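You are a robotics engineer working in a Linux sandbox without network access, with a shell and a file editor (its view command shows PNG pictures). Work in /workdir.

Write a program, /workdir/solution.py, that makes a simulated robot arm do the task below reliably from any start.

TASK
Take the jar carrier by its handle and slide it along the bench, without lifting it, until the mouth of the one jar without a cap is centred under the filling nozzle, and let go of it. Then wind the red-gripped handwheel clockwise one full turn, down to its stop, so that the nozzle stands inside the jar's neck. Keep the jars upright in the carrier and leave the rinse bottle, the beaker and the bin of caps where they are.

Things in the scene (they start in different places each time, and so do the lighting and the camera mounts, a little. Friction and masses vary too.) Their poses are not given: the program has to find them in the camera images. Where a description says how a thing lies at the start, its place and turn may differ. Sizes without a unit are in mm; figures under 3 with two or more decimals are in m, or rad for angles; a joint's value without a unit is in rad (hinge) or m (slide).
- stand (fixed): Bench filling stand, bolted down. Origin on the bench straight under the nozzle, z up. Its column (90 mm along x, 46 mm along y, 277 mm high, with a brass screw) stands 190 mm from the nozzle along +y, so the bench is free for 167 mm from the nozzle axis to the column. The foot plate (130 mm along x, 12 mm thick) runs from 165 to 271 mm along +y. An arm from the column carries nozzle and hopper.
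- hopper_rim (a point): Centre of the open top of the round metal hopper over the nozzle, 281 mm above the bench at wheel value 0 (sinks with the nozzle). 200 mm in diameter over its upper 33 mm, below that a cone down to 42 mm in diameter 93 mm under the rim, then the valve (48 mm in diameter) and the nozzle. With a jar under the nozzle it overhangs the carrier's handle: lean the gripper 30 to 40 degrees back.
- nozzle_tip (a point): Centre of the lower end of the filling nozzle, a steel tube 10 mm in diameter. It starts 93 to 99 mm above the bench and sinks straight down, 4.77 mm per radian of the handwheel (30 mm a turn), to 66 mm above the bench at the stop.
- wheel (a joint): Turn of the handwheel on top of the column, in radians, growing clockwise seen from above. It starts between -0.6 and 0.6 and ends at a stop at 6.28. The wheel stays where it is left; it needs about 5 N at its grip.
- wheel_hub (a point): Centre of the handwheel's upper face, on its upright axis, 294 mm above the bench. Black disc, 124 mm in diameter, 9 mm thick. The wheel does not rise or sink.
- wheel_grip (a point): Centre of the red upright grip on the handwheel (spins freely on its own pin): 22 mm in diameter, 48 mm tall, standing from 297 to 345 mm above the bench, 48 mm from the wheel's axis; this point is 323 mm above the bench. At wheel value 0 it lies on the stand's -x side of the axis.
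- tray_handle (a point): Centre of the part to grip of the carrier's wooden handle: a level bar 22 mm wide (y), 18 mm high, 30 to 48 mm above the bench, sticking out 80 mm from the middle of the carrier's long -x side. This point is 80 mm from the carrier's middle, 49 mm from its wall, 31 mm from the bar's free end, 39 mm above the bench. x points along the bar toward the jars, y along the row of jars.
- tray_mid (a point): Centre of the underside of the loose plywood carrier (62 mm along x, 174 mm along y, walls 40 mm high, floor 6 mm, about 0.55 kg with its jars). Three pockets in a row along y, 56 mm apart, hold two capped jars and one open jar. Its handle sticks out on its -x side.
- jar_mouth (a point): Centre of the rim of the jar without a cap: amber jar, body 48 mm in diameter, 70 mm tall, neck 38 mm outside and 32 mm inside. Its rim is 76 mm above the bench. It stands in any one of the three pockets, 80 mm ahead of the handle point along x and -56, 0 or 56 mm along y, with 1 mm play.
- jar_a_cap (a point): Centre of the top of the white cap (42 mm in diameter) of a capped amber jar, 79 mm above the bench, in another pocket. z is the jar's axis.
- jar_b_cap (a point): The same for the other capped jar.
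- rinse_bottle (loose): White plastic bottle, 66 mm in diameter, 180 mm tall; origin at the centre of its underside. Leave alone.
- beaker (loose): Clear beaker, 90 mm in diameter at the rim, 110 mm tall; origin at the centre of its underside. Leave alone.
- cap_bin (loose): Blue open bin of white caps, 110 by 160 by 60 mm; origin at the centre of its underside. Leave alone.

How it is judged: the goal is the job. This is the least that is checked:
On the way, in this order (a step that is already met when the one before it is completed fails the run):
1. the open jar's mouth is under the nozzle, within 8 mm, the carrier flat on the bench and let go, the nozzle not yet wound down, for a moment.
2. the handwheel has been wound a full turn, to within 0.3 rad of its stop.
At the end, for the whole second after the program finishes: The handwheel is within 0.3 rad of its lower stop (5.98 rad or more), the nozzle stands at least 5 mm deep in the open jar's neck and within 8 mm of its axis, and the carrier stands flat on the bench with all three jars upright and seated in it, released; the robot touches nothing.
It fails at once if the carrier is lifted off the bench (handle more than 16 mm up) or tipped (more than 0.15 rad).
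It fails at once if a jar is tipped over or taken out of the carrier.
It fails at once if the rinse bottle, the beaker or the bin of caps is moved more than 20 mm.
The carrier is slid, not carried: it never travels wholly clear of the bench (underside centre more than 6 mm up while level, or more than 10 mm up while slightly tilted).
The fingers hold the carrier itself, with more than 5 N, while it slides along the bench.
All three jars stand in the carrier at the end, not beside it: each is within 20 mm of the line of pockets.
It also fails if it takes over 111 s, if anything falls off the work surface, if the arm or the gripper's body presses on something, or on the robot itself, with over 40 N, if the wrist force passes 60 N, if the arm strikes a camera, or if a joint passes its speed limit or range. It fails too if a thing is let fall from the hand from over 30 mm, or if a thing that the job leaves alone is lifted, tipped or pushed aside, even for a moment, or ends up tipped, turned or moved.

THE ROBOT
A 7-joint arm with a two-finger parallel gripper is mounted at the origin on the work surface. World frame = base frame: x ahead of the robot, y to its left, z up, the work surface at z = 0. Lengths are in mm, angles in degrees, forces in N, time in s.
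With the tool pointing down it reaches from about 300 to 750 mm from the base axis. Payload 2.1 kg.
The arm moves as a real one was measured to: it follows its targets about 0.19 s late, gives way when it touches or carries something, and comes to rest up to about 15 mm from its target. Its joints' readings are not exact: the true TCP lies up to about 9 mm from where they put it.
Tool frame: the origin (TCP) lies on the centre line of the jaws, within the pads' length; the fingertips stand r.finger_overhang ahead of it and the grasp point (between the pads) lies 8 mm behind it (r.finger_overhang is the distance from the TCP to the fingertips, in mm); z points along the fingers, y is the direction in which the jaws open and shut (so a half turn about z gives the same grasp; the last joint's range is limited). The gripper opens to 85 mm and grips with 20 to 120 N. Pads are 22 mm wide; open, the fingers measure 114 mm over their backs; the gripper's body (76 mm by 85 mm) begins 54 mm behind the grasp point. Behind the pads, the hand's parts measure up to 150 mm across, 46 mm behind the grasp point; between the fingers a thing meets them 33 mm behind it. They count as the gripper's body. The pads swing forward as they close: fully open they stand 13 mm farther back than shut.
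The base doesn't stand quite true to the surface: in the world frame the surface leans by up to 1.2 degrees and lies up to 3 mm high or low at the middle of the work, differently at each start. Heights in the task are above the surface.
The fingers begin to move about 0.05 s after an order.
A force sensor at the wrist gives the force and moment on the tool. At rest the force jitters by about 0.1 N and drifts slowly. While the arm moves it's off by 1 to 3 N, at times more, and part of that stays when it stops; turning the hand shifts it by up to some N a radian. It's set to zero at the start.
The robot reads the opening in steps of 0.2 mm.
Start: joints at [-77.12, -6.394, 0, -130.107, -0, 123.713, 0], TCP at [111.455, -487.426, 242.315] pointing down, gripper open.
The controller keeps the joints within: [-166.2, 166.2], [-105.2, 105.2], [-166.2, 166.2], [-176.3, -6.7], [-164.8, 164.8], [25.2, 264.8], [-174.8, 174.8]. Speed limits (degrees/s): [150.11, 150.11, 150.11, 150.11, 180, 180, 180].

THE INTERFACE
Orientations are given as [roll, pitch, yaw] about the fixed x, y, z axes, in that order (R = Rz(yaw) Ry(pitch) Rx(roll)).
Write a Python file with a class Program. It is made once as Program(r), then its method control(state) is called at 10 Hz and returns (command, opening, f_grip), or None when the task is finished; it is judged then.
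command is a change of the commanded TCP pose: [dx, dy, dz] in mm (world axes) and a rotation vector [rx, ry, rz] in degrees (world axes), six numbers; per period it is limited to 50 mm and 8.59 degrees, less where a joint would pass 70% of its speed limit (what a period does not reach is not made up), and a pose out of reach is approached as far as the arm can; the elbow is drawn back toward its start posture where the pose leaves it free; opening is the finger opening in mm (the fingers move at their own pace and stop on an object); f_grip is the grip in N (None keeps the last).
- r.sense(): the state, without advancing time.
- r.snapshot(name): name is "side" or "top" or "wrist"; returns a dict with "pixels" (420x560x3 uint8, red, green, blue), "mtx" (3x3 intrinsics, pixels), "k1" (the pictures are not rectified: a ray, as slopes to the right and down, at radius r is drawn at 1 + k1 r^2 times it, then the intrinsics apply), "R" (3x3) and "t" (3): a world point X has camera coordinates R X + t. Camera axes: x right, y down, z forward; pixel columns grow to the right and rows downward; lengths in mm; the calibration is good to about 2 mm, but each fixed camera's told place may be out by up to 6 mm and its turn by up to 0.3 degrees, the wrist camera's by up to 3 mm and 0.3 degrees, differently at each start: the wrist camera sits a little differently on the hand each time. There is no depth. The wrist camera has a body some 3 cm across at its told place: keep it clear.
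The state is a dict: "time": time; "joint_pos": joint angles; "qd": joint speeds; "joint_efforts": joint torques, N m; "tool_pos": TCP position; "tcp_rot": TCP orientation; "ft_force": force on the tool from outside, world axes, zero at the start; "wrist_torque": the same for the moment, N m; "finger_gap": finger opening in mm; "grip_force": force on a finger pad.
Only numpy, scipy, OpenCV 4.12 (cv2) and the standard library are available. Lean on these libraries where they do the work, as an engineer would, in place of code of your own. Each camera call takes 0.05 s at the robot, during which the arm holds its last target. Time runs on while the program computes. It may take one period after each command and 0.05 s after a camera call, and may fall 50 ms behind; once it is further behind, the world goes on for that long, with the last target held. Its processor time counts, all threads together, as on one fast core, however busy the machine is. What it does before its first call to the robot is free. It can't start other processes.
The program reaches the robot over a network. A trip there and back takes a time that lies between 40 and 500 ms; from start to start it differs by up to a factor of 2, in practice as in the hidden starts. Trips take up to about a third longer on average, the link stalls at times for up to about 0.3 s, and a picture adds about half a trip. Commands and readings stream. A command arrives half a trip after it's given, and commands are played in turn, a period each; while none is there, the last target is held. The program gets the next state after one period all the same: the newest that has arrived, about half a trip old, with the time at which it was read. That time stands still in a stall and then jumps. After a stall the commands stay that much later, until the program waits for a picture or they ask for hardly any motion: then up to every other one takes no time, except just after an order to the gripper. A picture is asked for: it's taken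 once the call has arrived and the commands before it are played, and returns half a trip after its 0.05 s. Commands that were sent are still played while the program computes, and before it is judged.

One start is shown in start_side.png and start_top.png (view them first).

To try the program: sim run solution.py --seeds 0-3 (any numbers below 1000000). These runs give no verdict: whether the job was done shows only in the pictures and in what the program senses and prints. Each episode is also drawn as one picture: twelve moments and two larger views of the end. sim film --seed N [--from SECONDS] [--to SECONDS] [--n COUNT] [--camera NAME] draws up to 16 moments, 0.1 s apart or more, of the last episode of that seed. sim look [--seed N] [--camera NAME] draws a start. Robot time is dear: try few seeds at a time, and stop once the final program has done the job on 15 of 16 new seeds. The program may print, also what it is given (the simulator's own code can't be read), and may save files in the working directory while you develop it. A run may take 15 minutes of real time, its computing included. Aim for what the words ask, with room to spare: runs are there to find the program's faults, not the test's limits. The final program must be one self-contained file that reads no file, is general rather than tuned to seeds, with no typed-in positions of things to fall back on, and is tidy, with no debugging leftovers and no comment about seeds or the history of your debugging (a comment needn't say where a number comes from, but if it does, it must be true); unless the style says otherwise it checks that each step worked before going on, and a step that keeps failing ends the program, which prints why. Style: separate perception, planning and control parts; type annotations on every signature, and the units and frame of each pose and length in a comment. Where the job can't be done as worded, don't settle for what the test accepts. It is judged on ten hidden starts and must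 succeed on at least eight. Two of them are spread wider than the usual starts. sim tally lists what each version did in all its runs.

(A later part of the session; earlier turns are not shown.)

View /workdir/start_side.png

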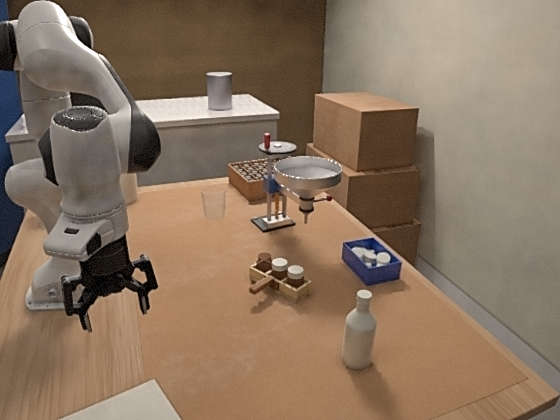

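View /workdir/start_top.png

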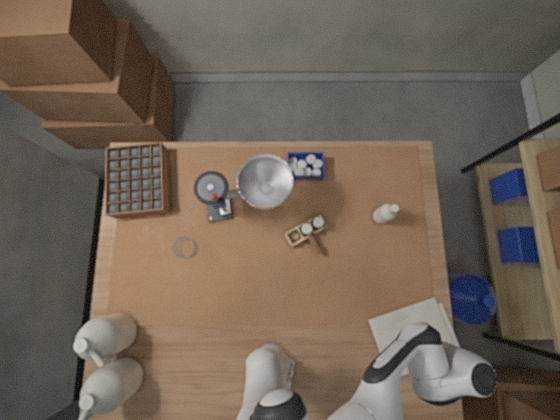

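```bash
cd /workdir; python3 - <<'E'
import pickle,numpy as np,cv2
log,pics=pickle.load(open('data/e1.pkl','rb'))
a=cv2.resize(pics[0][1]['pixels'][170:400,190:460,::-1],None,fx=3.5,fy=3.5,interpolation=cv2.INTER_CUBIC)
b=cv2.resize(pics[7][1]['pixels'][170:400,160:430,::-1],None,fx=3.5,fy=3.5,interpolation=cv2.INTER_CUBIC)
cv2.imwrite('pics/m0.png',np.hstack([a,b]))
E
```

View /workdir/pics/m0.png

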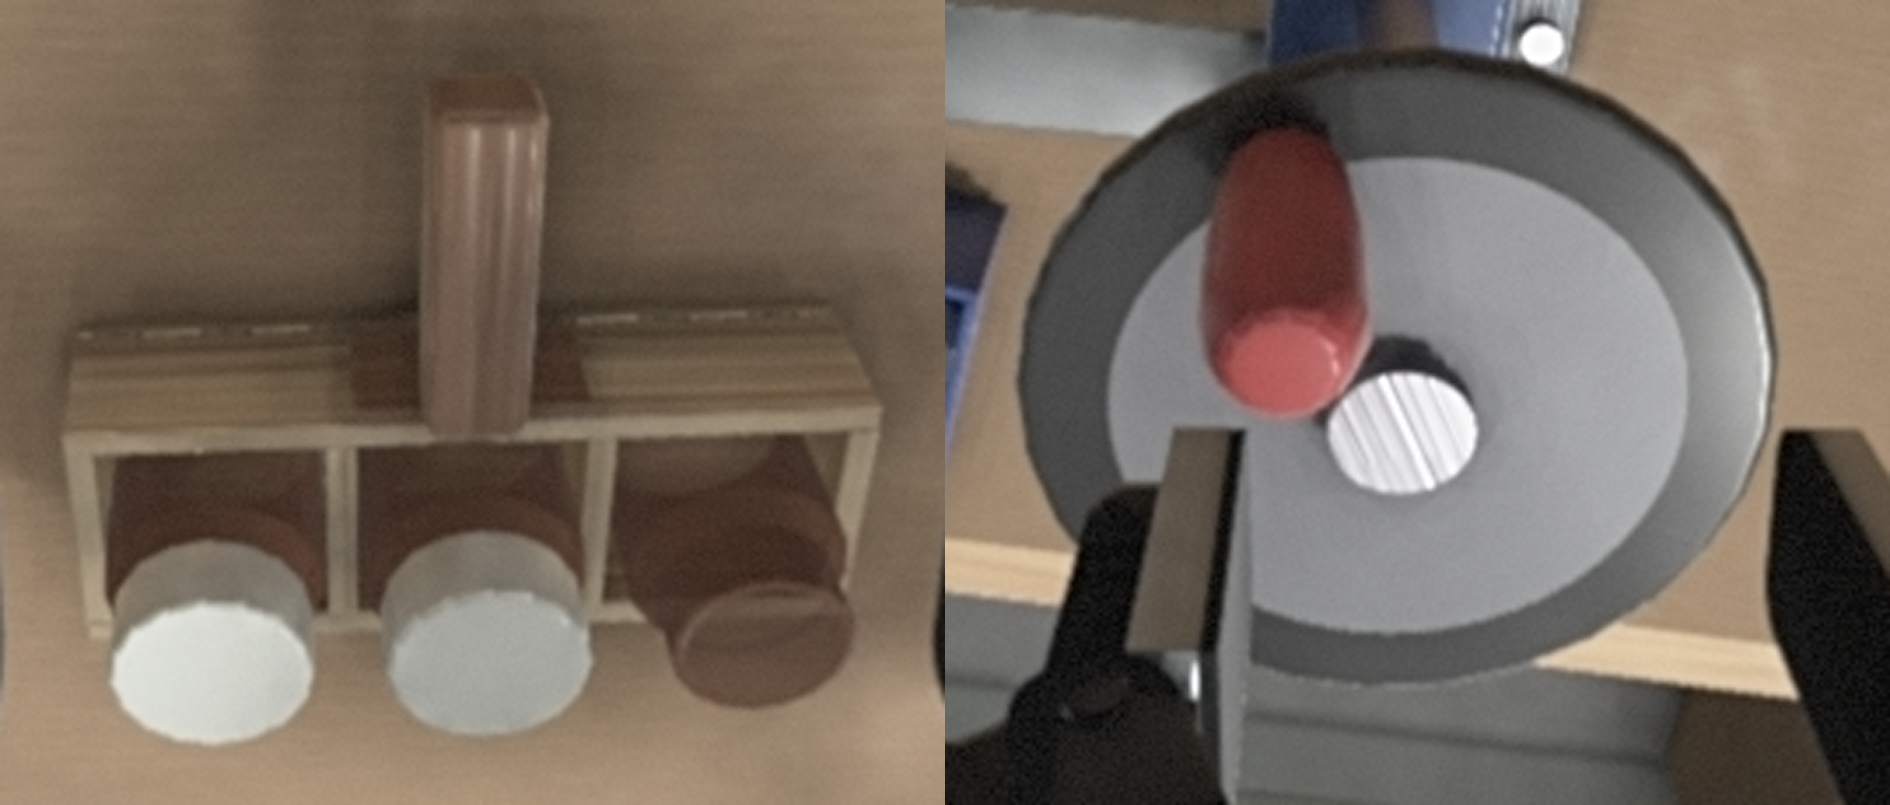

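```bash
cd /workdir; cat > solution.py <<'E'
"""Slide the jar carrier under the filling nozzle, then wind the nozzle down into the open jar.

Parts: geometry, perception, planning, control, and the job that ties them together.
Unless a comment says otherwise, lengths are in mm, angles in rad, forces in N and times in s,
and points and poses are in the world frame. A pose is a 4x4 matrix of the TCP (tool to world).
"""
from __future__ import annotations

from dataclasses import dataclass, replace
from itertools import product
from typing import Any, Callable, Generator, Optional, Sequence

import cv2
import numpy as np
from scipy import ndimage, optimize
from scipy.spatial.transform import Rotation

cv2.setNumThreads(1)
Array = np.ndarray


class StepFailed(Exception):
    """A step of the job cannot be completed; the message says why."""


# ======================================================================================
# Geometry
# ======================================================================================
# Stand frame: origin on the bench under the nozzle, y toward the column.
HOPPER_TOP = 281.0  # mm, at wheel value 0
NOZZLE_TIP = 96.0  # mm, at wheel value 0
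SINK_RATE = 4.77  # mm per rad of the wheel
COLUMN_Y = 190.0  # mm
WHEEL_TOP = 294.0  # mm
CRANK_RADIUS = 48.0  # mm
GRIP_Z = 323.0  # mm
WHEEL_STOP = 6.28  # rad
# Carrier frame: origin in the middle of its underside, x from the handle toward the jars.
POCKETS_Y = (-56.0, 0.0, 56.0)  # mm
HANDLE_Z = 39.0  # mm
RIM_Z = 76.0  # mm
BAR_WIDTH = 22.0  # mm, of the handle and of the wheel's grip alike


def rot_z(angle: float) -> Array:
    """Rotation matrix about z by an angle in rad."""
    c, s = np.cos(angle), np.sin(angle)
    return np.array([[c, -s, 0.0], [s, c, 0.0], [0.0, 0.0, 1.0]])


def wrap(angle: float) -> float:
    """The same angle (rad) within -pi..pi."""
    return (angle + np.pi) % (2 * np.pi) - np.pi


def make_pose(rotation: Array, position: Any) -> Array:
    """4x4 pose from a rotation matrix and a position (mm)."""
    pose = np.eye(4)
    pose[:3, :3], pose[:3, 3] = rotation, position
    return pose


def ring(radius: float, z: float, count: int = 24, centre: Sequence[float] = (0.0, 0.0)) -> Array:
    """Points (mm) on a level circle."""
    a = np.linspace(0, 2 * np.pi, count, endpoint=False)
    return np.column_stack([centre[0] + radius * np.cos(a), centre[1] + radius * np.sin(a), np.full(count, z)])


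@dataclass(frozen=True)
class Placement:
    """Where an upright thing stands: origin in mm and yaw in rad, world frame."""
    x: float
    y: float
    yaw: float = 0.0
    z: float = 0.0

    @property
    def origin(self) -> Array:
        return np.array([self.x, self.y, self.z])

    @property
    def pose(self) -> Array:
        return make_pose(rot_z(self.yaw), self.origin)

    def to_world(self, points: Any) -> Array:
        """Points (mm) from the thing's frame to the world frame."""
        return np.asarray(points, float) @ rot_z(self.yaw).T + self.origin

    def to_local(self, points: Any) -> Array:
        """Points (mm) from the world frame to the thing's frame."""
        return (np.asarray(points, float) - self.origin) @ rot_z(self.yaw)

    def shifted(self, by: Sequence[float]) -> Placement:
        """Moved along the bench by x, y (mm, world axes)."""
        return replace(self, x=self.x + by[0], y=self.y + by[1])


@dataclass(frozen=True)
class Solid:
    """An upright convex part of a thing (mm, in the thing's frame): a rectangle grown by a radius."""
    owner: Placement
    heights: tuple[float, float]
    half: tuple[float, float] = (0.0, 0.0)
    radius: float = 0.0
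    centre: tuple[float, float] = (0.0, 0.0)
    taper: float = 0.0  # radius lost per mm below the top

    def distance(self, points: Array) -> Array:
        """Signed distance (mm) from world points (mm) to the surface."""
        c, s = float(np.cos(self.owner.yaw)), float(np.sin(self.owner.yaw))
        x, y, z = (points[..., i] - float(self.owner.origin[i]) for i in range(3))
        u = np.abs(c * x + s * y - float(self.centre[0])) - self.half[0]
        v = np.abs(c * y - s * x - float(self.centre[1])) - self.half[1]
        low, high = float(self.heights[0]), float(self.heights[1])
        side, end = _corner_distance(u, v) - self.radius, np.maximum(low - z, z - high)
        if self.taper:
            return np.maximum(_corner_distance(side, end), (side + self.taper * (high - z)) / (1 + self.taper ** 2) ** 0.5)
        return _corner_distance(side, end)

    def outline(self, margin: float = 0.0) -> Array:
        """World points (mm) whose convex hull is the solid, grown by a margin (mm)."""
        low, high = self.heights
        levels = ((low - margin, self.radius - self.taper * (high - low)), (high + margin, self.radius))
        corners = {(self.centre[0] + i * self.half[0], self.centre[1] + j * self.half[1])
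                   for i, j in product((-1, 1), repeat=2)}
        return self.owner.to_world(np.vstack([ring(r + margin, z, 16, c) for z, r in levels for c in corners]))


def _corner_distance(a: Array, b: Array) -> Array:
    """Signed distance to the intersection of two square half-spaces, from the distances to each."""
    return np.sqrt(np.maximum(a, 0) ** 2 + np.maximum(b, 0) ** 2) + np.minimum(np.maximum(a, b), 0)


def distance_to(solids: Sequence[Solid], points: Array) -> Array:
    """Signed distance (mm) from world points (mm) to the nearest solid."""
    return np.minimum.reduce([solid.distance(points) for solid in solids])


def hidden(points: Array, eye: Array, solids: Sequence[Solid]) -> Array:
    """Which world points (mm) the solids hide from an eye (mm, world frame)."""
    rays = eye - points
    rays /= np.linalg.norm(rays, axis=-1, keepdims=True)
    along = points[:, None] + rays[:, None] * np.geomspace(3, 260, 28)[:, None]
    return distance_to(solids, along).min(1) < -0.6


def grip_point(stand: Placement, wheel: float) -> Array:
    """Centre of the red grip (mm, world frame) at a wheel value (rad)."""
    return stand.to_world([-CRANK_RADIUS * np.cos(wheel), COLUMN_Y + CRANK_RADIUS * np.sin(wheel), GRIP_Z])


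def wheel_value_at(stand: Placement, point: Array, near: float) -> float:
    """The wheel value (rad) closest to `near` that puts the grip at a world point (mm)."""
    x, y, _ = stand.to_local(point)
    return near + wrap(np.arctan2(y - COLUMN_Y, -x) - near)


def stand_solids(stand: Placement, wheel: float) -> list[Solid]:
    """The stand without its red grip, at a wheel value (rad)."""
    sunk = SINK_RATE * wheel
    return [
        Solid(stand, (248 - sunk, HOPPER_TOP - sunk), radius=100),  # hopper
        Solid(stand, (188 - sunk, 248 - sunk), radius=100, taper=79 / 60),  # its cone
        Solid(stand, (128 - sunk, 190 - sunk), radius=24),  # valve
        Solid(stand, (NOZZLE_TIP - sunk, 130 - sunk), radius=5),  # nozzle
        Solid(stand, (150 - sunk, 176 - sunk), (45, 0), 11, (50, 0)),  # valve lever
        Solid(stand, (150 - sunk, 200 - sunk), (16, 75), centre=(0, 95)),  # arm
        Solid(stand, (0, 280), (48, 28), centre=(0, COLUMN_Y)),  # column
        Solid(stand, (0, 12), (65, 53), centre=(0, 218)),  # foot plate
        Solid(stand, (285, WHEEL_TOP), radius=62, centre=(0, COLUMN_Y))]  # wheel


def grip_solid(stand: Placement, wheel: float) -> Solid:
    """The red grip at a wheel value (rad)."""
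    return Solid(stand, (297, 345), radius=11, centre=tuple(stand.to_local(grip_point(stand, wheel))[:2]))


def carrier_solids(carrier: Placement) -> list[Solid]:
    """The carrier's box and jars, without the handle."""
    return [Solid(carrier, (0, 40), (31, 87))] + [
        Solid(carrier, heights, radius=radius, centre=(0, y))
        for y in POCKETS_Y for heights, radius in (((40, 58), 24), ((58, 79), 21))]


def handle_solid(carrier: Placement) -> Solid:
    return Solid(carrier, (30, 48), (40, 11), centre=(-71, 0))


def bottle_solids(bottle: Placement) -> list[Solid]:
    return [Solid(bottle, (0, 135), radius=33), Solid(bottle, (135, 180), radius=17)]


def bin_solid(cap_bin: Placement) -> Solid:
    return Solid(cap_bin, (0, 60), (55, 80))


def beaker_solid(beaker: Placement) -> Solid:
    return Solid(beaker, (0, 110), radius=45, taper=0.09)


@dataclass
class Scene:
    """What is believed about the things on the bench."""
    stand: Placement
    wheel: float  # rad
    carrier: Placement
    pocket_y: float  # mm, carrier frame: the open jar's pocket
    bystanders: list[Solid]  # bottle, bin and beaker

    def fixed_solids(self) -> list[Solid]:
        """All but the carrier and the wheel's grip."""
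        return stand_solids(self.stand, self.wheel) + self.bystanders

    def all_solids(self) -> list[Solid]:
        return (self.fixed_solids() + carrier_solids(self.carrier)
                + [handle_solid(self.carrier), grip_solid(self.stand, self.wheel)])

    def mouth(self) -> Array:
        """Centre of the open jar's rim (mm, world frame)."""
        return self.carrier.to_world([0, self.pocket_y, RIM_Z])


# ======================================================================================
# Perception: pictures
# ======================================================================================
class Picture:
    """A camera picture with its calibration."""

    def __init__(self, shot: dict) -> None:
        self.rotation = np.asarray(shot["R"], float)  # world to camera
        self.shift = np.asarray(shot["t"], float)  # mm
        self.matrix = np.asarray(shot["mtx"], float)
        self.k1 = float(shot["k1"])
        self.eye = -self.rotation.T @ self.shift  # mm, world frame
        self.rgb = cv2.GaussianBlur(np.asarray(shot["pixels"], np.float32), (0, 0), 0.7) + 4.0

    def project(self, points: Array) -> Array:
        """Pixels (column, row) of world points (mm)."""
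        local = points @ self.rotation.T + self.shift
        slope = local[..., :2] / np.maximum(local[..., 2:], 1.0)
        slope = slope * (1 + self.k1 * np.minimum((slope ** 2).sum(-1, keepdims=True), 1.5))
        return slope * np.diag(self.matrix)[:2] + self.matrix[:2, 2]

    def silhouette(self, solids: Sequence[Solid], margin: float = 0.0) -> Array:
        """Mask (0..1) of the pixels that the solids, grown by a margin (mm), cover."""
        mask = np.zeros(self.rgb.shape[:2], np.uint8)
        for solid in solids:
            hull = cv2.convexHull(np.round(self.project(solid.outline(margin)) * 16).astype(np.int32))
            cv2.fillConvexPoly(mask, hull, 255, cv2.LINE_AA, 4)
        return mask.astype(np.float32) / 255

    def red(self) -> Array:
        """Mask (0..1) of what is as red as the wheel's grip."""
        r, g, b = np.moveaxis(self.rgb, -1, 0)
        return ramp((r - g) / (r + g), 0.14, 0.28) * ramp((b - g) / (b + g), -0.16, -0.08)


def sample(image: Array, pixels: Array) -> Array:
    """Bilinear lookup of an image at a 2-D array of pixels; zero outside the image."""
    return cv2.remap(image, pixels.astype(np.float32), None, cv2.INTER_LINEAR)


def ramp(value: Array, low: float, high: float) -> Array:
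    """0 below `low`, 1 above `high`, linear between."""
    return np.clip((value - low) / (high - low), 0, 1).astype(np.float32)


# ======================================================================================
# Perception: rough places from the fixed cameras
# ======================================================================================
class Survey:
    """A fixed camera's colour cues (0..1), relative to the bench's colour, and plan views of them."""
    CELL = 4.0  # mm
    XS = np.arange(260.0, 900.0, CELL)  # mm, world frame: the bench ahead of the robot
    YS = np.arange(-560.0, 560.0, CELL)  # mm, world frame

    def __init__(self, picture: Picture) -> None:
        self.picture = picture
        r, g, b = np.moveaxis(picture.rgb, -1, 0)
        warmth, redness, light = (r - b) / (r + b), (r - g) / (r + g), r + g + b
        usual_warmth, usual_redness, usual_light = (np.median(self.plan(c, 0.0)) for c in (warmth, redness, light))
        self.blue = ramp((b - g) / (b + g), 0.03, 0.10) * ramp(-warmth, 0.0, 0.08)
        self.bench = ramp(warmth / usual_warmth, 0.45, 0.75)
        self.pale = (1 - self.bench) * (1 - self.blue)
        self.hazy = ramp(-warmth / usual_warmth, -1.1, -0.6)
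        self.dark = ramp(-light / usual_light, -0.85, -0.45)
        self.brown = ramp(redness - usual_redness, 0.02, 0.09)

    def plan(self, cue: Array, z: float) -> Array:
        """The cue as it falls on the level plane at height z (mm); rows follow XS, columns YS."""
        x, y = np.meshgrid(self.XS, self.YS, indexing="ij")
        return sample(cue, self.picture.project(np.stack([x, y, np.full_like(x, z)], -1)))

    @classmethod
    def ring_mean(cls, plan: Array, inner: float, outer: float) -> Array:
        """Mean of a plan view between two radii (mm) around every cell."""
        reach = np.arange(-np.ceil(outer / cls.CELL), np.ceil(outer / cls.CELL) + 1) * cls.CELL
        radius = np.hypot(*np.meshgrid(reach, reach))
        kernel = ((radius >= inner) & (radius <= outer)).astype(np.float32)
        return cv2.filter2D(plan, -1, kernel / kernel.sum(), borderType=cv2.BORDER_CONSTANT)

    @classmethod
    def at_offset(cls, plan: Array, offset: Array) -> Array:
        """For every cell, the plan view's value at an offset (mm, world axes) from it."""
        move = np.float32([[1, 0, -offset[1] / cls.CELL], [0, 1, -offset[0] / cls.CELL]])
        return cv2.warpAffine(plan, move, plan.shape[::-1])

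    @classmethod
    def peak(cls, score: Array) -> tuple[float, float, float]:
        """The best score of a plan view and its x, y (mm, world frame)."""
        i, j = np.unravel_index(np.argmax(score), score.shape)
        return float(score[i, j]), float(cls.XS[i]), float(cls.YS[j])


def find_stand(top: Survey) -> Placement:
    """The pale hopper with the dark-rimmed wheel at the column's distance from it."""
    pale = top.plan(top.pale, HOPPER_TOP)
    hopper = top.ring_mean(pale, 0, 96) + top.ring_mean(pale, 88, 98) - 1.5 * top.ring_mean(pale, 103, 113)
    pale, dark = top.plan(top.pale, WHEEL_TOP), top.plan(top.dark, WHEEL_TOP)
    wheel = (top.ring_mean(pale, 0, 58) - top.ring_mean(pale, 66, 76)
             + top.ring_mean(dark, 52, 61) - top.ring_mean(dark, 66, 76))
    score, x, y, yaw = max((*top.peak(hopper + top.at_offset(wheel, rot_z(yaw) @ [0, COLUMN_Y, 0])), yaw)
                           for yaw in np.radians(np.arange(-70, 70.1, 1.0)))
    if score < 1.2:
        raise StepFailed("the filling stand is not in the top picture")
    return Placement(x, y, yaw)


def find_wheel_value(picture: Picture, stand: Placement, near: float) -> float:
    """The wheel value (rad), within half a turn of `near`, at which the grip covers most red."""
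    values = near + np.arange(-np.pi, np.pi, 0.01)
    body = np.vstack([ring(9, z, 8) for z in (-15, 0, 10, 20)])
    points = np.array([grip_point(stand, value) for value in values])[:, None] + body
    score = ndimage.gaussian_filter1d(sample(picture.red(), picture.project(points)).mean(1), 6, mode="wrap")
    if score.max() < 0.08:
        raise StepFailed("the wheel's red grip is not in the picture")
    return float(values[np.argmax(score)])


def find_bin(views: Sequence[Survey]) -> Placement:
    """The box whose outline holds the blue pixels and no bench."""
    _, x, y = Survey.peak(sum(v.ring_mean(v.plan(v.blue, 40.0), 0, 90) for v in views))
    gains = [v.blue - 0.6 * v.bench for v in views]

    def cost(p: Array) -> float:  # p: x, y (mm) and yaw (rad / 100)
        solids = [bin_solid(Placement(p[0], p[1], p[2] / 100))]
        return -sum(float(np.vdot(v.picture.silhouette(solids), gain)) for v, gain in zip(views, gains))

    fits = [optimize.minimize(cost, start, method="Nelder-Mead", options={
        "initial_simplex": start + np.vstack([np.zeros(3), 25 * np.eye(3)]), "xatol": 1, "fatol": 4})
        for start in (np.array([x, y, turn]) for turn in (-45.0, 20.0, 100.0))]
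    best = min(fits, key=lambda fit: fit.fun)
    if best.fun > -60:
        raise StepFailed("the bin of caps is not in the pictures")
    return Placement(best.x[0], best.x[1], best.x[2] / 100)


def find_bottle(views: Sequence[Survey], known: Sequence[Solid]) -> Placement:
    """The place where both cameras see a tall pale body with bench beside it."""
    score = 0.0
    for v in views:
        pale = v.pale * (1 - 0.5 * v.dark) * (1 - v.picture.silhouette(known, 7))
        plans = [v.plan(pale, z) for z in (20.0, 60.0, 100.0, 165.0)]
        score = score + sum(v.ring_mean(plan, 0, r) for plan, r in zip(plans, (28, 28, 28, 12))) / 4
        score = score - v.ring_mean(plans[1], 45, 60)
    best, x, y = Survey.peak(score)
    if best < 0.4:
        raise StepFailed("the rinse bottle is not in the pictures")
    return Placement(x, y)


def find_beaker(views: Sequence[Survey], known: Sequence[Solid]) -> Placement:
    """The place with a faint hazy ring seen from above and a hazy patch seen from the side."""
    top, side = views
    score = 0.0
    for v, z, inner in ((top, 70.0, 32), (side, 55.0, 0)):
        free = v.plan(1 - v.picture.silhouette(known, 9), z) * v.plan(1 - v.pale * (1 - v.bench), z)
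        haze = v.plan(v.hazy, z) * free

        def mean(low: float, high: float) -> Array:
            return v.ring_mean(haze, low, high) / np.maximum(v.ring_mean(free, low, high), 0.3)

        around = np.maximum(mean(54, 68), mean(0, 16)) if inner else mean(52, 70)
        score = score + (mean(inner, 44) - around) * (2 if inner else 1)
    _, x, y = Survey.peak(score)
    return Placement(x, y)


def find_carrier(views: Sequence[Survey], known: Sequence[Solid]) -> tuple[Placement, float]:
    """Two white caps and a brown jar in a row, the brown handle beside them; and the open pocket's y (mm)."""
    cap = jar = bar = 0.0
    for v in views:
        free = 1 - v.picture.silhouette(known, 5)
        pale = v.plan(v.pale * free, 75.0)
        white = v.ring_mean(pale, 0, 17)
        cap = cap + white - v.ring_mean(pale, 28, 36)
        jar = jar + 0.6 * v.ring_mean(v.plan(v.brown * free, 68.0), 0, 18) - white
        brown = v.plan(v.brown * free, HANDLE_Z)
        bar = bar + v.ring_mean(brown, 0, 9) - 0.7 * v.ring_mean(brown, 22, 32)
    found = []
    for yaw in np.radians(np.arange(-80, 80.1, 4.0)):
        turn = rot_z(yaw)
        handle = sum(Survey.at_offset(bar, turn @ [x, 0, 0]) for x in (-55, -77, -100)) / 2
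        caps = [Survey.at_offset(cap, turn @ [0, y, 0]) for y in POCKETS_Y]
        for i, pocket_y in enumerate(POCKETS_Y):
            score = handle + sum(caps) - caps[i] + Survey.at_offset(jar, turn @ [0, pocket_y, 0])
            found.append((*Survey.peak(score), yaw, pocket_y))
    best, x, y, yaw, pocket_y = max(found)
    if best < 1.2:
        raise StepFailed("the carrier is not in the pictures")
    return Placement(x, y, yaw), pocket_y


def survey_scene(top: Picture, side: Picture) -> Scene:
    """Rough places of all things, from the two fixed cameras."""
    views = [Survey(top), Survey(side)]
    stand = find_stand(views[0])
    wheel = find_wheel_value(top, stand, 0.0)
    fixed = stand_solids(stand, wheel) + [grip_solid(stand, wheel)]
    bystanders = [bin_solid(find_bin(views))]
    bystanders += bottle_solids(find_bottle(views, fixed + bystanders))
    carrier, pocket_y = find_carrier(views, fixed + bystanders)
    bystanders.append(beaker_solid(find_beaker(views, fixed + bystanders + carrier_solids(carrier))))
    return Scene(stand, wheel, carrier, pocket_y, bystanders)


#FINE#


# ======================================================================================
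# Planning: the arm
# ======================================================================================
PERIOD = 0.1  # s
START_JOINTS = np.radians([-77.12, -6.394, 0, -130.107, 0, 123.713, 0])
JOINT_LOW = np.radians([-166.2, -105.2, -166.2, -176.3, -164.8, 25.2, -174.8])
JOINT_HIGH = np.radians([166.2, 105.2, 166.2, -6.7, 164.8, 264.8, 174.8])
JOINT_STEP = np.radians(7.5)  # most that a joint is asked to turn in a period
POSTURE_PULL = 0.08 * np.array([0, 1, 1, 1, 1, 1, 0])  # per period; fitted to the controller's behaviour
# Modified Denavit-Hartenberg rows: a (mm), d (mm), twist (degrees).
LINKS = np.array([make_pose(Rotation.from_euler("x", twist, degrees=True).as_matrix(),
                            [a, -d * np.sin(np.radians(twist)), d * np.cos(np.radians(twist))])
                  for a, d, twist in ((0, 333, 0), (0, 0, -90), (0, 316, 90), (82.5, 0, 90),
                                      (-82.5, 384, -90), (0, 0, 90), (88, 0, 90))])
TOOL_LENGTH = 269.4  # mm, from the last joint's frame to the TCP
BASE_COLUMN = Solid(Placement(0, 0), (0, 400), radius=90)
# Spheres are rows of x, y, z, radius (mm). These cover the forearm, in the fifth joint's frame.
FOREARM_SPHERES = np.array([[0, 0, 0, 58], [0, 80, 0, 52], [0, 75, -80, 42], [0, 50, -160, 48], [0, 0, -240, 64]], float)
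# These cover the carrier's box, in its own frame.
CARRIER_SPHERES = np.array([[x, y, 20, 8] for x in (-25, 0, 25) for y in np.linspace(-81, 81, 9)
                            if x or abs(y) > 80], float)


def hand_spheres(opening: float) -> Array:
    """Spheres (mm, tool frame) that cover fingers, gripper, camera and wrist at a finger opening (mm)."""
    pad, knuckle = opening / 2, 44 + 0.15 * opening
    finger = np.array([[0, pad + 5, 1, 11], [0, pad + 9, -18, 13], [0, (pad + knuckle) / 2 + 6, -36, 17],
                       [0, knuckle, -55, 19], [0, 36, -82, 26]])
    body = [[16, 0, -82, 26], [-16, 0, -82, 26], [0, 0, -110, 44], [0, 0, -148, 44], [0, 0, -190, 48],
            [48, 48, -186, 36], [0, 0, -238, 50], [0, 0, -280, 53], [-84, 14, -132, 24]]
    return np.vstack([finger, finger * [1, -1, 1, 1], body])


def place_spheres(spheres: Array, poses: Array) -> Array:
    """World centres (mm) of spheres fixed in frames with the given poses (..., 4, 4)."""
    centres = spheres[:, :3] @ np.swapaxes(poses[..., :3, :3], -1, -2) + poses[..., None, :3, 3]
    return centres.astype(np.float32)


def joint_frames(joints: Array) -> Array:
    """Poses (n, 8, 4, 4) of the seven joints' frames and of the TCP, for joint angles (n, 7)."""
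    turns = np.tile(np.eye(4), (len(joints), 7, 1, 1))
    turns[..., 0, 0] = turns[..., 1, 1] = np.cos(joints)
    turns[..., 1, 0] = np.sin(joints)
    turns[..., 0, 1] = -turns[..., 1, 0]
    steps = LINKS @ turns
    frames = [steps[:, 0]]
    for i in range(1, 7):
        frames.append(frames[-1] @ steps[:, i])
    frames.append(frames[-1] @ make_pose(np.eye(3), [0, 0, TOOL_LENGTH]))
    return np.stack(frames, 1)


def pose_error(goal: Array, pose: Array) -> Array:
    """Shift (mm) and rotation vector (rad), world axes, that take `pose` to `goal`; both may be stacks."""
    turn = Rotation.from_matrix(goal[..., :3, :3] @ np.swapaxes(pose[..., :3, :3], -1, -2)).as_rotvec()
    return np.concatenate([goal[..., :3, 3] - pose[..., :3, 3], turn], -1)


def displaced(pose: Array, change: Array) -> Array:
    """The pose after a shift (mm) and a rotation vector (rad) about its own origin, world axes."""
    return make_pose(Rotation.from_rotvec(change[3:]).as_matrix() @ pose[:3, :3], pose[:3, 3] + change[:3])


def follow_once(joints: Array, goals: Array, periods: float = 1.0) -> Array:
    """Joint angles (n, 7) that the robot's controller is expected to choose for the next poses (n, 4, 4)."""
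    for pull in (periods * POSTURE_PULL * (START_JOINTS - joints), np.zeros_like(joints)):
        frames = joint_frames(joints)
        axes, levers = frames[:, :7, :3, 2], (frames[:, 7:, :3, 3] - frames[:, :7, :3, 3]) / 1000
        transposed = np.concatenate([np.cross(axes, levers), axes], -1)
        jacobian = np.swapaxes(transposed, 1, 2)
        error = pose_error(goals, frames[:, 7]) * [1e-3, 1e-3, 1e-3, 1, 1, 1]
        rest = np.linalg.solve(jacobian @ transposed + 1e-4 * np.eye(6), error[..., None] - jacobian @ pull[..., None])
        joints = np.clip(joints + pull + (transposed @ rest)[..., 0], JOINT_LOW, JOINT_HIGH)
    return joints


# ======================================================================================
# Planning: paths (stacks of poses, one a period) and their costs
# ======================================================================================
FREE_SPEED, FREE_TURN = 260.0, np.radians(45)  # mm/s and rad/s, means over a move
NEAR_SPEED = 90.0  # mm/s, close to a thing
SLIDE_SPEED, SLIDE_TURN = 70.0, np.radians(18)  # mm/s and rad/s, with the carrier
WIDE_OPEN, HALF_OPEN = 85.0, 54.0  # mm
LEAST_CLEARANCE, GOOD_CLEARANCE = 12.0, 45.0  # mm
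STAND_OFF = 65.0  # mm, along the tool's axis before and after a grasp


def tool_rotation(yaw: float, lean: float, roll: float = 0.0) -> Array:
    """The tool pointing down with its x along `yaw`, leant back, then rolled about that heading (rad)."""
    return Rotation.from_euler("ZXY", [yaw, roll, -lean]).as_matrix() @ np.diag([1.0, -1.0, -1.0])


def backed_off(pose: Array, distance: float) -> Array:
    """The pose drawn back along the tool's axis by a distance (mm)."""
    return pose @ make_pose(np.eye(3), [0, 0, -distance])


def raised(pose: Array, height: float) -> Array:
    """The pose lifted by a height (mm)."""
    return make_pose(pose[:3, :3], pose[:3, 3] + [0, 0, height])


def glide(poses: Sequence[Array], speed: float = FREE_SPEED, turn: float = FREE_TURN) -> Array:
    """A path through poses, straight from each to the next, easing in and out (speed mm/s, turn rad/s)."""
    legs = []
    for start, end in zip(poses, poses[1:]):
        change = pose_error(end, start)
        duration = max(np.linalg.norm(change[:3]) / speed, np.linalg.norm(change[3:]) / turn)
        u = np.linspace(0, 1, int(np.ceil(duration / PERIOD)) + 3)[1:, None]
        share = u * u * (3 - 2 * u)
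        leg = np.tile(np.eye(4), (len(share), 1, 1))
        leg[:, :3, :3] = Rotation.from_rotvec(share * change[3:]).as_matrix() @ start[:3, :3]
        leg[:, :3, 3] = start[:3, 3] + share * change[:3]
        legs.append(leg)
    return np.concatenate(legs)


def crowding(clearance: Array, least: Any = LEAST_CLEARANCE) -> Array:
    """Cost (s) of paths from their clearances (paths, steps; mm); infinite below the least allowed."""
    squeeze = np.maximum(1 - clearance / GOOD_CLEARANCE, 0) ** 2
    return np.where(clearance.min(1) < least, np.inf, 20 * squeeze.max(1) + 10 * squeeze.mean(1))


def rate_paths(paths: Sequence[Array], joints: Array, solids: Sequence[Solid], opening: float,
               loose: Sequence[Solid] = ()) -> tuple[Array, Array]:
    """Cost (s) of each path and the joint angles (paths, 7) at its end.

    `joints` are the angles at the start, for all paths or for each. `loose` are solids whose
    place is known well, so that the hand may pass them more closely.
    """
    stride = 2
    lengths = np.array([len(path) for path in paths])
    steps = np.arange(stride - 1, lengths.max() + 2 * stride, stride)
    poses = np.stack([path[np.minimum(steps, len(path) - 1)] for path in paths])
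    track = [np.broadcast_to(joints, (len(paths), 7))]
    for i, step in enumerate(steps):
        moving = (step < lengths + 2 * stride)[:, None]
        track.append(np.where(moving, follow_once(track[-1], poses[:, i], stride), track[-1]))
    track = np.stack(track, 1)
    frames = joint_frames(track[:, 1:].reshape(-1, 7)).reshape(len(paths), -1, 8, 4, 4)

    spheres = hand_spheres(opening)
    hand, forearm = place_spheres(spheres, poses), place_spheres(FOREARM_SPHERES, frames[:, :, 4])
    centres, radii = np.concatenate([hand, forearm], 2), np.r_[spheres[:, 3], FOREARM_SPHERES[:, 3]]
    gaps = np.minimum(distance_to([*solids, BASE_COLUMN], centres), centres[..., 2] + 12)
    if loose:
        gaps = np.minimum(gaps, distance_to(loose, centres) + 12)
    clearance = (gaps - radii).min(2)
    cost = lengths * PERIOD + crowding(clearance, np.minimum(LEAST_CLEARANCE, clearance[:, 0] - 2))

    room = np.degrees(np.minimum(track - JOINT_LOW, JOINT_HIGH - track)[:, 1:].min((1, 2)))
    haste = np.abs(np.diff(track, axis=1)).max((1, 2)) / (stride * JOINT_STEP)
    miss = np.linalg.norm(frames[:, :, 7, :3, 3] - poses[:, :, :3, 3], axis=-1).max(1)
    stretch = np.degrees(track[:, 1:, 3].max(1)) + 60  # degrees by which the elbow is too nearly straight
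    cost += 8 * np.maximum(1 - room / 15, 0) ** 2 + 4 * np.maximum(haste - 0.5, 0) + np.maximum(stretch, 0) / 4
    return np.where((room < 2) | (miss > 6) | (haste > 2.5), np.inf, cost), track[:, -1]


def ways(start: Array, goal: Array) -> list[Array]:
    """Free paths between two poses: straight, over the top, and round by the robot's side."""
    middle = displaced(start, pose_error(goal, start) / 2)
    top = max(start[2, 3], goal[2, 3]) + 40
    inward = np.r_[-middle[:2, 3] / np.linalg.norm(middle[:2, 3]), 0, 0, 0, 0]
    return [glide([start, *via, goal]) for via in (
        [], [raised(goal, top - goal[2, 3])], [raised(start, top - start[2, 3])], [backed_off(goal, 90)],
        [displaced(raised(middle, 50), 90 * inward)], [displaced(raised(middle, 50), np.array([0, -110, 0, 0, 0, 0]))])]


def cheapest(costs: Array, what: str) -> int:
    """Index of the lowest finite cost."""
    if not np.isfinite(costs).any():
        raise StepFailed(f"no safe way {what}")
    return int(np.argmin(costs))


#PLANS#
E
cat > dev/t1.py <<'E'
import sys,glob,pickle,time; sys.path.insert(0,'.')
from solution import *
ims=[];S={}
for s in sorted(int(f[6:-4]) for f in glob.glob('data/s[0-9]*.pkl')):
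    d=pickle.load(open(f'data/s{s}.pkl','rb')); t=time.time(); P=[Picture(d['top']),Picture(d['side'])]
    print(s,end=' '); sc=survey_scene(*P); S[s]=sc
    f=lambda p:f'({p.x:.0f},{p.y:.0f},{np.degrees(p.yaw):.0f})'
    print(f'{time.time()-t:.2f}s',f(sc.stand),f'{sc.wheel:.2f}',f(sc.carrier),sc.pocket_y,[f(sc.bystanders[i].owner) for i in (0,1,3)])
    row=[]
    for p,n,(x0,y0) in zip(P,('top','side'),((140,130),(150,130))):
        im=cv2.resize(d[n]['pixels'][...,::-1],None,fx=2,fy=2,interpolation=cv2.INTER_CUBIC)
        for so in sc.bystanders+[handle_solid(sc.carrier),grip_solid(sc.stand,sc.wheel)]: cv2.polylines(im,[cv2.convexHull((p.project(so.outline())*2+.5).round().astype(np.int32))],True,(0,255,0),1)
        row.append(im[2*y0:2*y0+(330 if n=='top' else 400),2*x0:2*x0+500])
    ims.append(cv2.resize(cv2.putText(np.vstack(row),str(s),(5,30),0,1,(0,0,0),2),None,fx=.7,fy=.7,interpolation=cv2.INTER_AREA))
pickle.dump(S,open('data/scenes.pkl','wb'))
ims+= [ims[0]*0]*(-len(ims)%15)
for k in range(len(ims)//15): cv2.imwrite(f'pics/m{k}.png',np.vstack([np.hstack(ims[15*k+5*i:15*k+5*i+5]) for i in range(3)]))
E
python3 dev/t1.py
python3 - <<'E'
import sys; sys.path.insert(0,'.')
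from solution import *
import pickle
log,pics=pickle.load(open('data/e1.pkl','rb'));sc=pickle.load(open('data/scenes.pkl','rb'))[3]
out=[]
for i,(x0,y0) in ((2,(90,90)),(5,(90,90)),(6,(130,130)),(8,(130,0))):
    n,c,st=pics[i];p=Picture(c);F=joint_frames(np.radians(st['joint_pos'])[None])[0]
    im=cv2.resize(c['pixels'][...,::-1],None,fx=3.4,fy=3.4,interpolation=cv2.INTER_CUBIC)
    for sp,T in ((hand_spheres(50),F[7]),(FOREARM_SPHERES,F[4])):
        for X,r in zip(place_spheres(sp,T),sp[:,3]):
            cv2.circle(im,tuple((p.project(X)*3.4+1.2).astype(int)),int(3.4*r*p.matrix[0,0]/(X@p.rotation[2]+p.shift[2])),(0,255,0),1)
    for so in stand_solids(sc.stand,sc.wheel): cv2.polylines(im,[cv2.convexHull((p.project(so.outline())*3.4+1.2).round().astype(np.int32))],True,(0,255,255),1)
    out.append(im[int(y0*3.4):int(y0*3.4)+760,int(x0*3.4):int(x0*3.4)+860])
cv2.imwrite('pics/m2.png',np.vstack([np.hstack(out[:2]),np.hstack(out[2:])]))
E
```

View /workdir/pics/m2.png

View /workdir/pics/m0.png

```text
0 0.28s (620,-112,-8) 0.46 (592,-296,4) -56.0 ['(813,96,-5)', '(572,-480,0)', '(848,552,0)']
1 0.27s (492,12,14) -0.20 (616,-192,28) 56.0 ['(783,-10,-3)', '(548,-448,0)', '(856,556,0)']
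2 0.27s (604,-44,4) 0.18 (664,-248,-4) -56.0 ['(824,-15,-10)', '(580,-444,0)', '(844,512,0)']
3 0.29s (624,-20,3) -0.50 (480,-240,8) 56.0 ['(813,-11,-11)', '(612,-500,0)', '(640,528,0)']
4 0.29s (668,-120,-12) 0.19 (544,-296,16) -56.0 ['(857,-11,-10)', '(584,-496,0)', '(452,268,0)']
6 0.27s (556,32,8) 0.65 (556,-220,24) 56.0 ['(816,-51,3)', '(576,-444,0)', '(360,308,0)']
8 0.27s (508,112,25) 0.45 (540,-204,8) 56.0 ['(816,-70,-4)', '(600,-452,0)', '(784,540,0)']
9 0.27s (604,-32,15) 0.35 (508,-336,-36) 56.0 ['(792,-22,-28)', '(556,-420,0)', '(736,536,0)']
12 0.27s (476,108,5) -0.13 (468,-324,8) -56.0 ['(797,13,-11)', '(596,-464,0)', '(780,548,0)']
16 0.28s (492,-124,-12) 0.25 (628,-108,0) -56.0 ['(778,41,6)', '(604,-436,0)', '(396,336,0)']
18 0.27s (516,-52,-2) 0.66 (616,-340,-20) 0.0 ['(799,-4,12)', '(572,-508,0)', '(684,536,0)']
22 0.27s (480,-148,-1) 0.01 (672,-172,-12) -56.0 ['(789,42,-4)', '(636,-460,0)', '(728,532,0)']
23 0.27s (660,-48,-4) 0.22 (512,-372,0) 56.0 ['(824,-87,-22)', '(640,-484,0)', '(408,328,0)']
24 0.29s (504,-136,0) 0.10 (512,-188,8) 56.0 ['(761,9,-16)', '(604,-468,0)', '(728,552,0)']
29 0.28s (688,52,6) -0.46 (548,-152,-12) -56.0 ['(687,-139,-4)', '(648,-424,0)', '(640,524,0)']
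30 0.29s (500,64,13) 0.36 (536,-340,-28) -56.0 ['(791,38,-21)', '(636,-468,0)', '(404,404,0)']
31 0.28s (680,-44,7) 0.23 (416,-316,20) 56.0 ['(794,-36,-1)', '(600,-492,0)', '(440,312,0)']
33 0.28s (688,24,5) 0.22 (564,-176,8) -56.0 ['(684,-212,-6)', '(628,-476,0)', '(684,532,0)']
35 0.29s (564,-144,-4) -0.49 (436,-220,24) -56.0 ['(785,64,-23)', '(552,-448,0)', '(424,320,0)']
41 0.27s (708,52,18) 0.46 (512,-188,12) 0.0 ['(826,88,-24)', '(584,-524,0)', '(468,268,0)']
42 0.29s (516,-60,2) -0.49 (560,-252,-28) -56.0 ['(803,-27,-0)', '(624,-476,0)', '(484,360,0)']
46 0.27s (592,-156,-2) 0.65 (532,-192,-8) 56.0 ['(784,-15,-14)', '(556,-488,0)', '(680,528,0)']
47 0.27s (656,-24,-3) 0.51 (644,-144,28) -56.0 ['(783,32,19)', '(616,-428,0)', '(688,540,0)']
48 0.27s (480,-68,7) 0.28 (660,-140,36) 56.0 ['(798,-35,12)', '(600,-496,0)', '(784,532,0)']
50 0.27s (620,80,17) -0.33 (588,-360,-8) 56.0 ['(772,-64,7)', '(584,-520,0)', '(376,328,0)']
54 0.27s (684,-112,-7) -0.55 (464,-352,4) 56.0 ['(832,-183,-29)', '(636,-480,0)', '(688,532,0)']
61 0.27s (496,-16,11) -0.07 (532,-212,-16) 0.0 ['(792,12,-22)', '(612,-452,0)', '(736,532,0)']
65 0.28s (524,4,-4) 0.57 (624,-156,0) -56.0 ['(811,-2,-11)', '(608,-500,0)', '(380,308,0)']
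67 0.28s (476,-120,-7) 0.18 (600,-228,4) 56.0 ['(764,-110,1)', '(596,-444,0)', '(840,556,0)']
```

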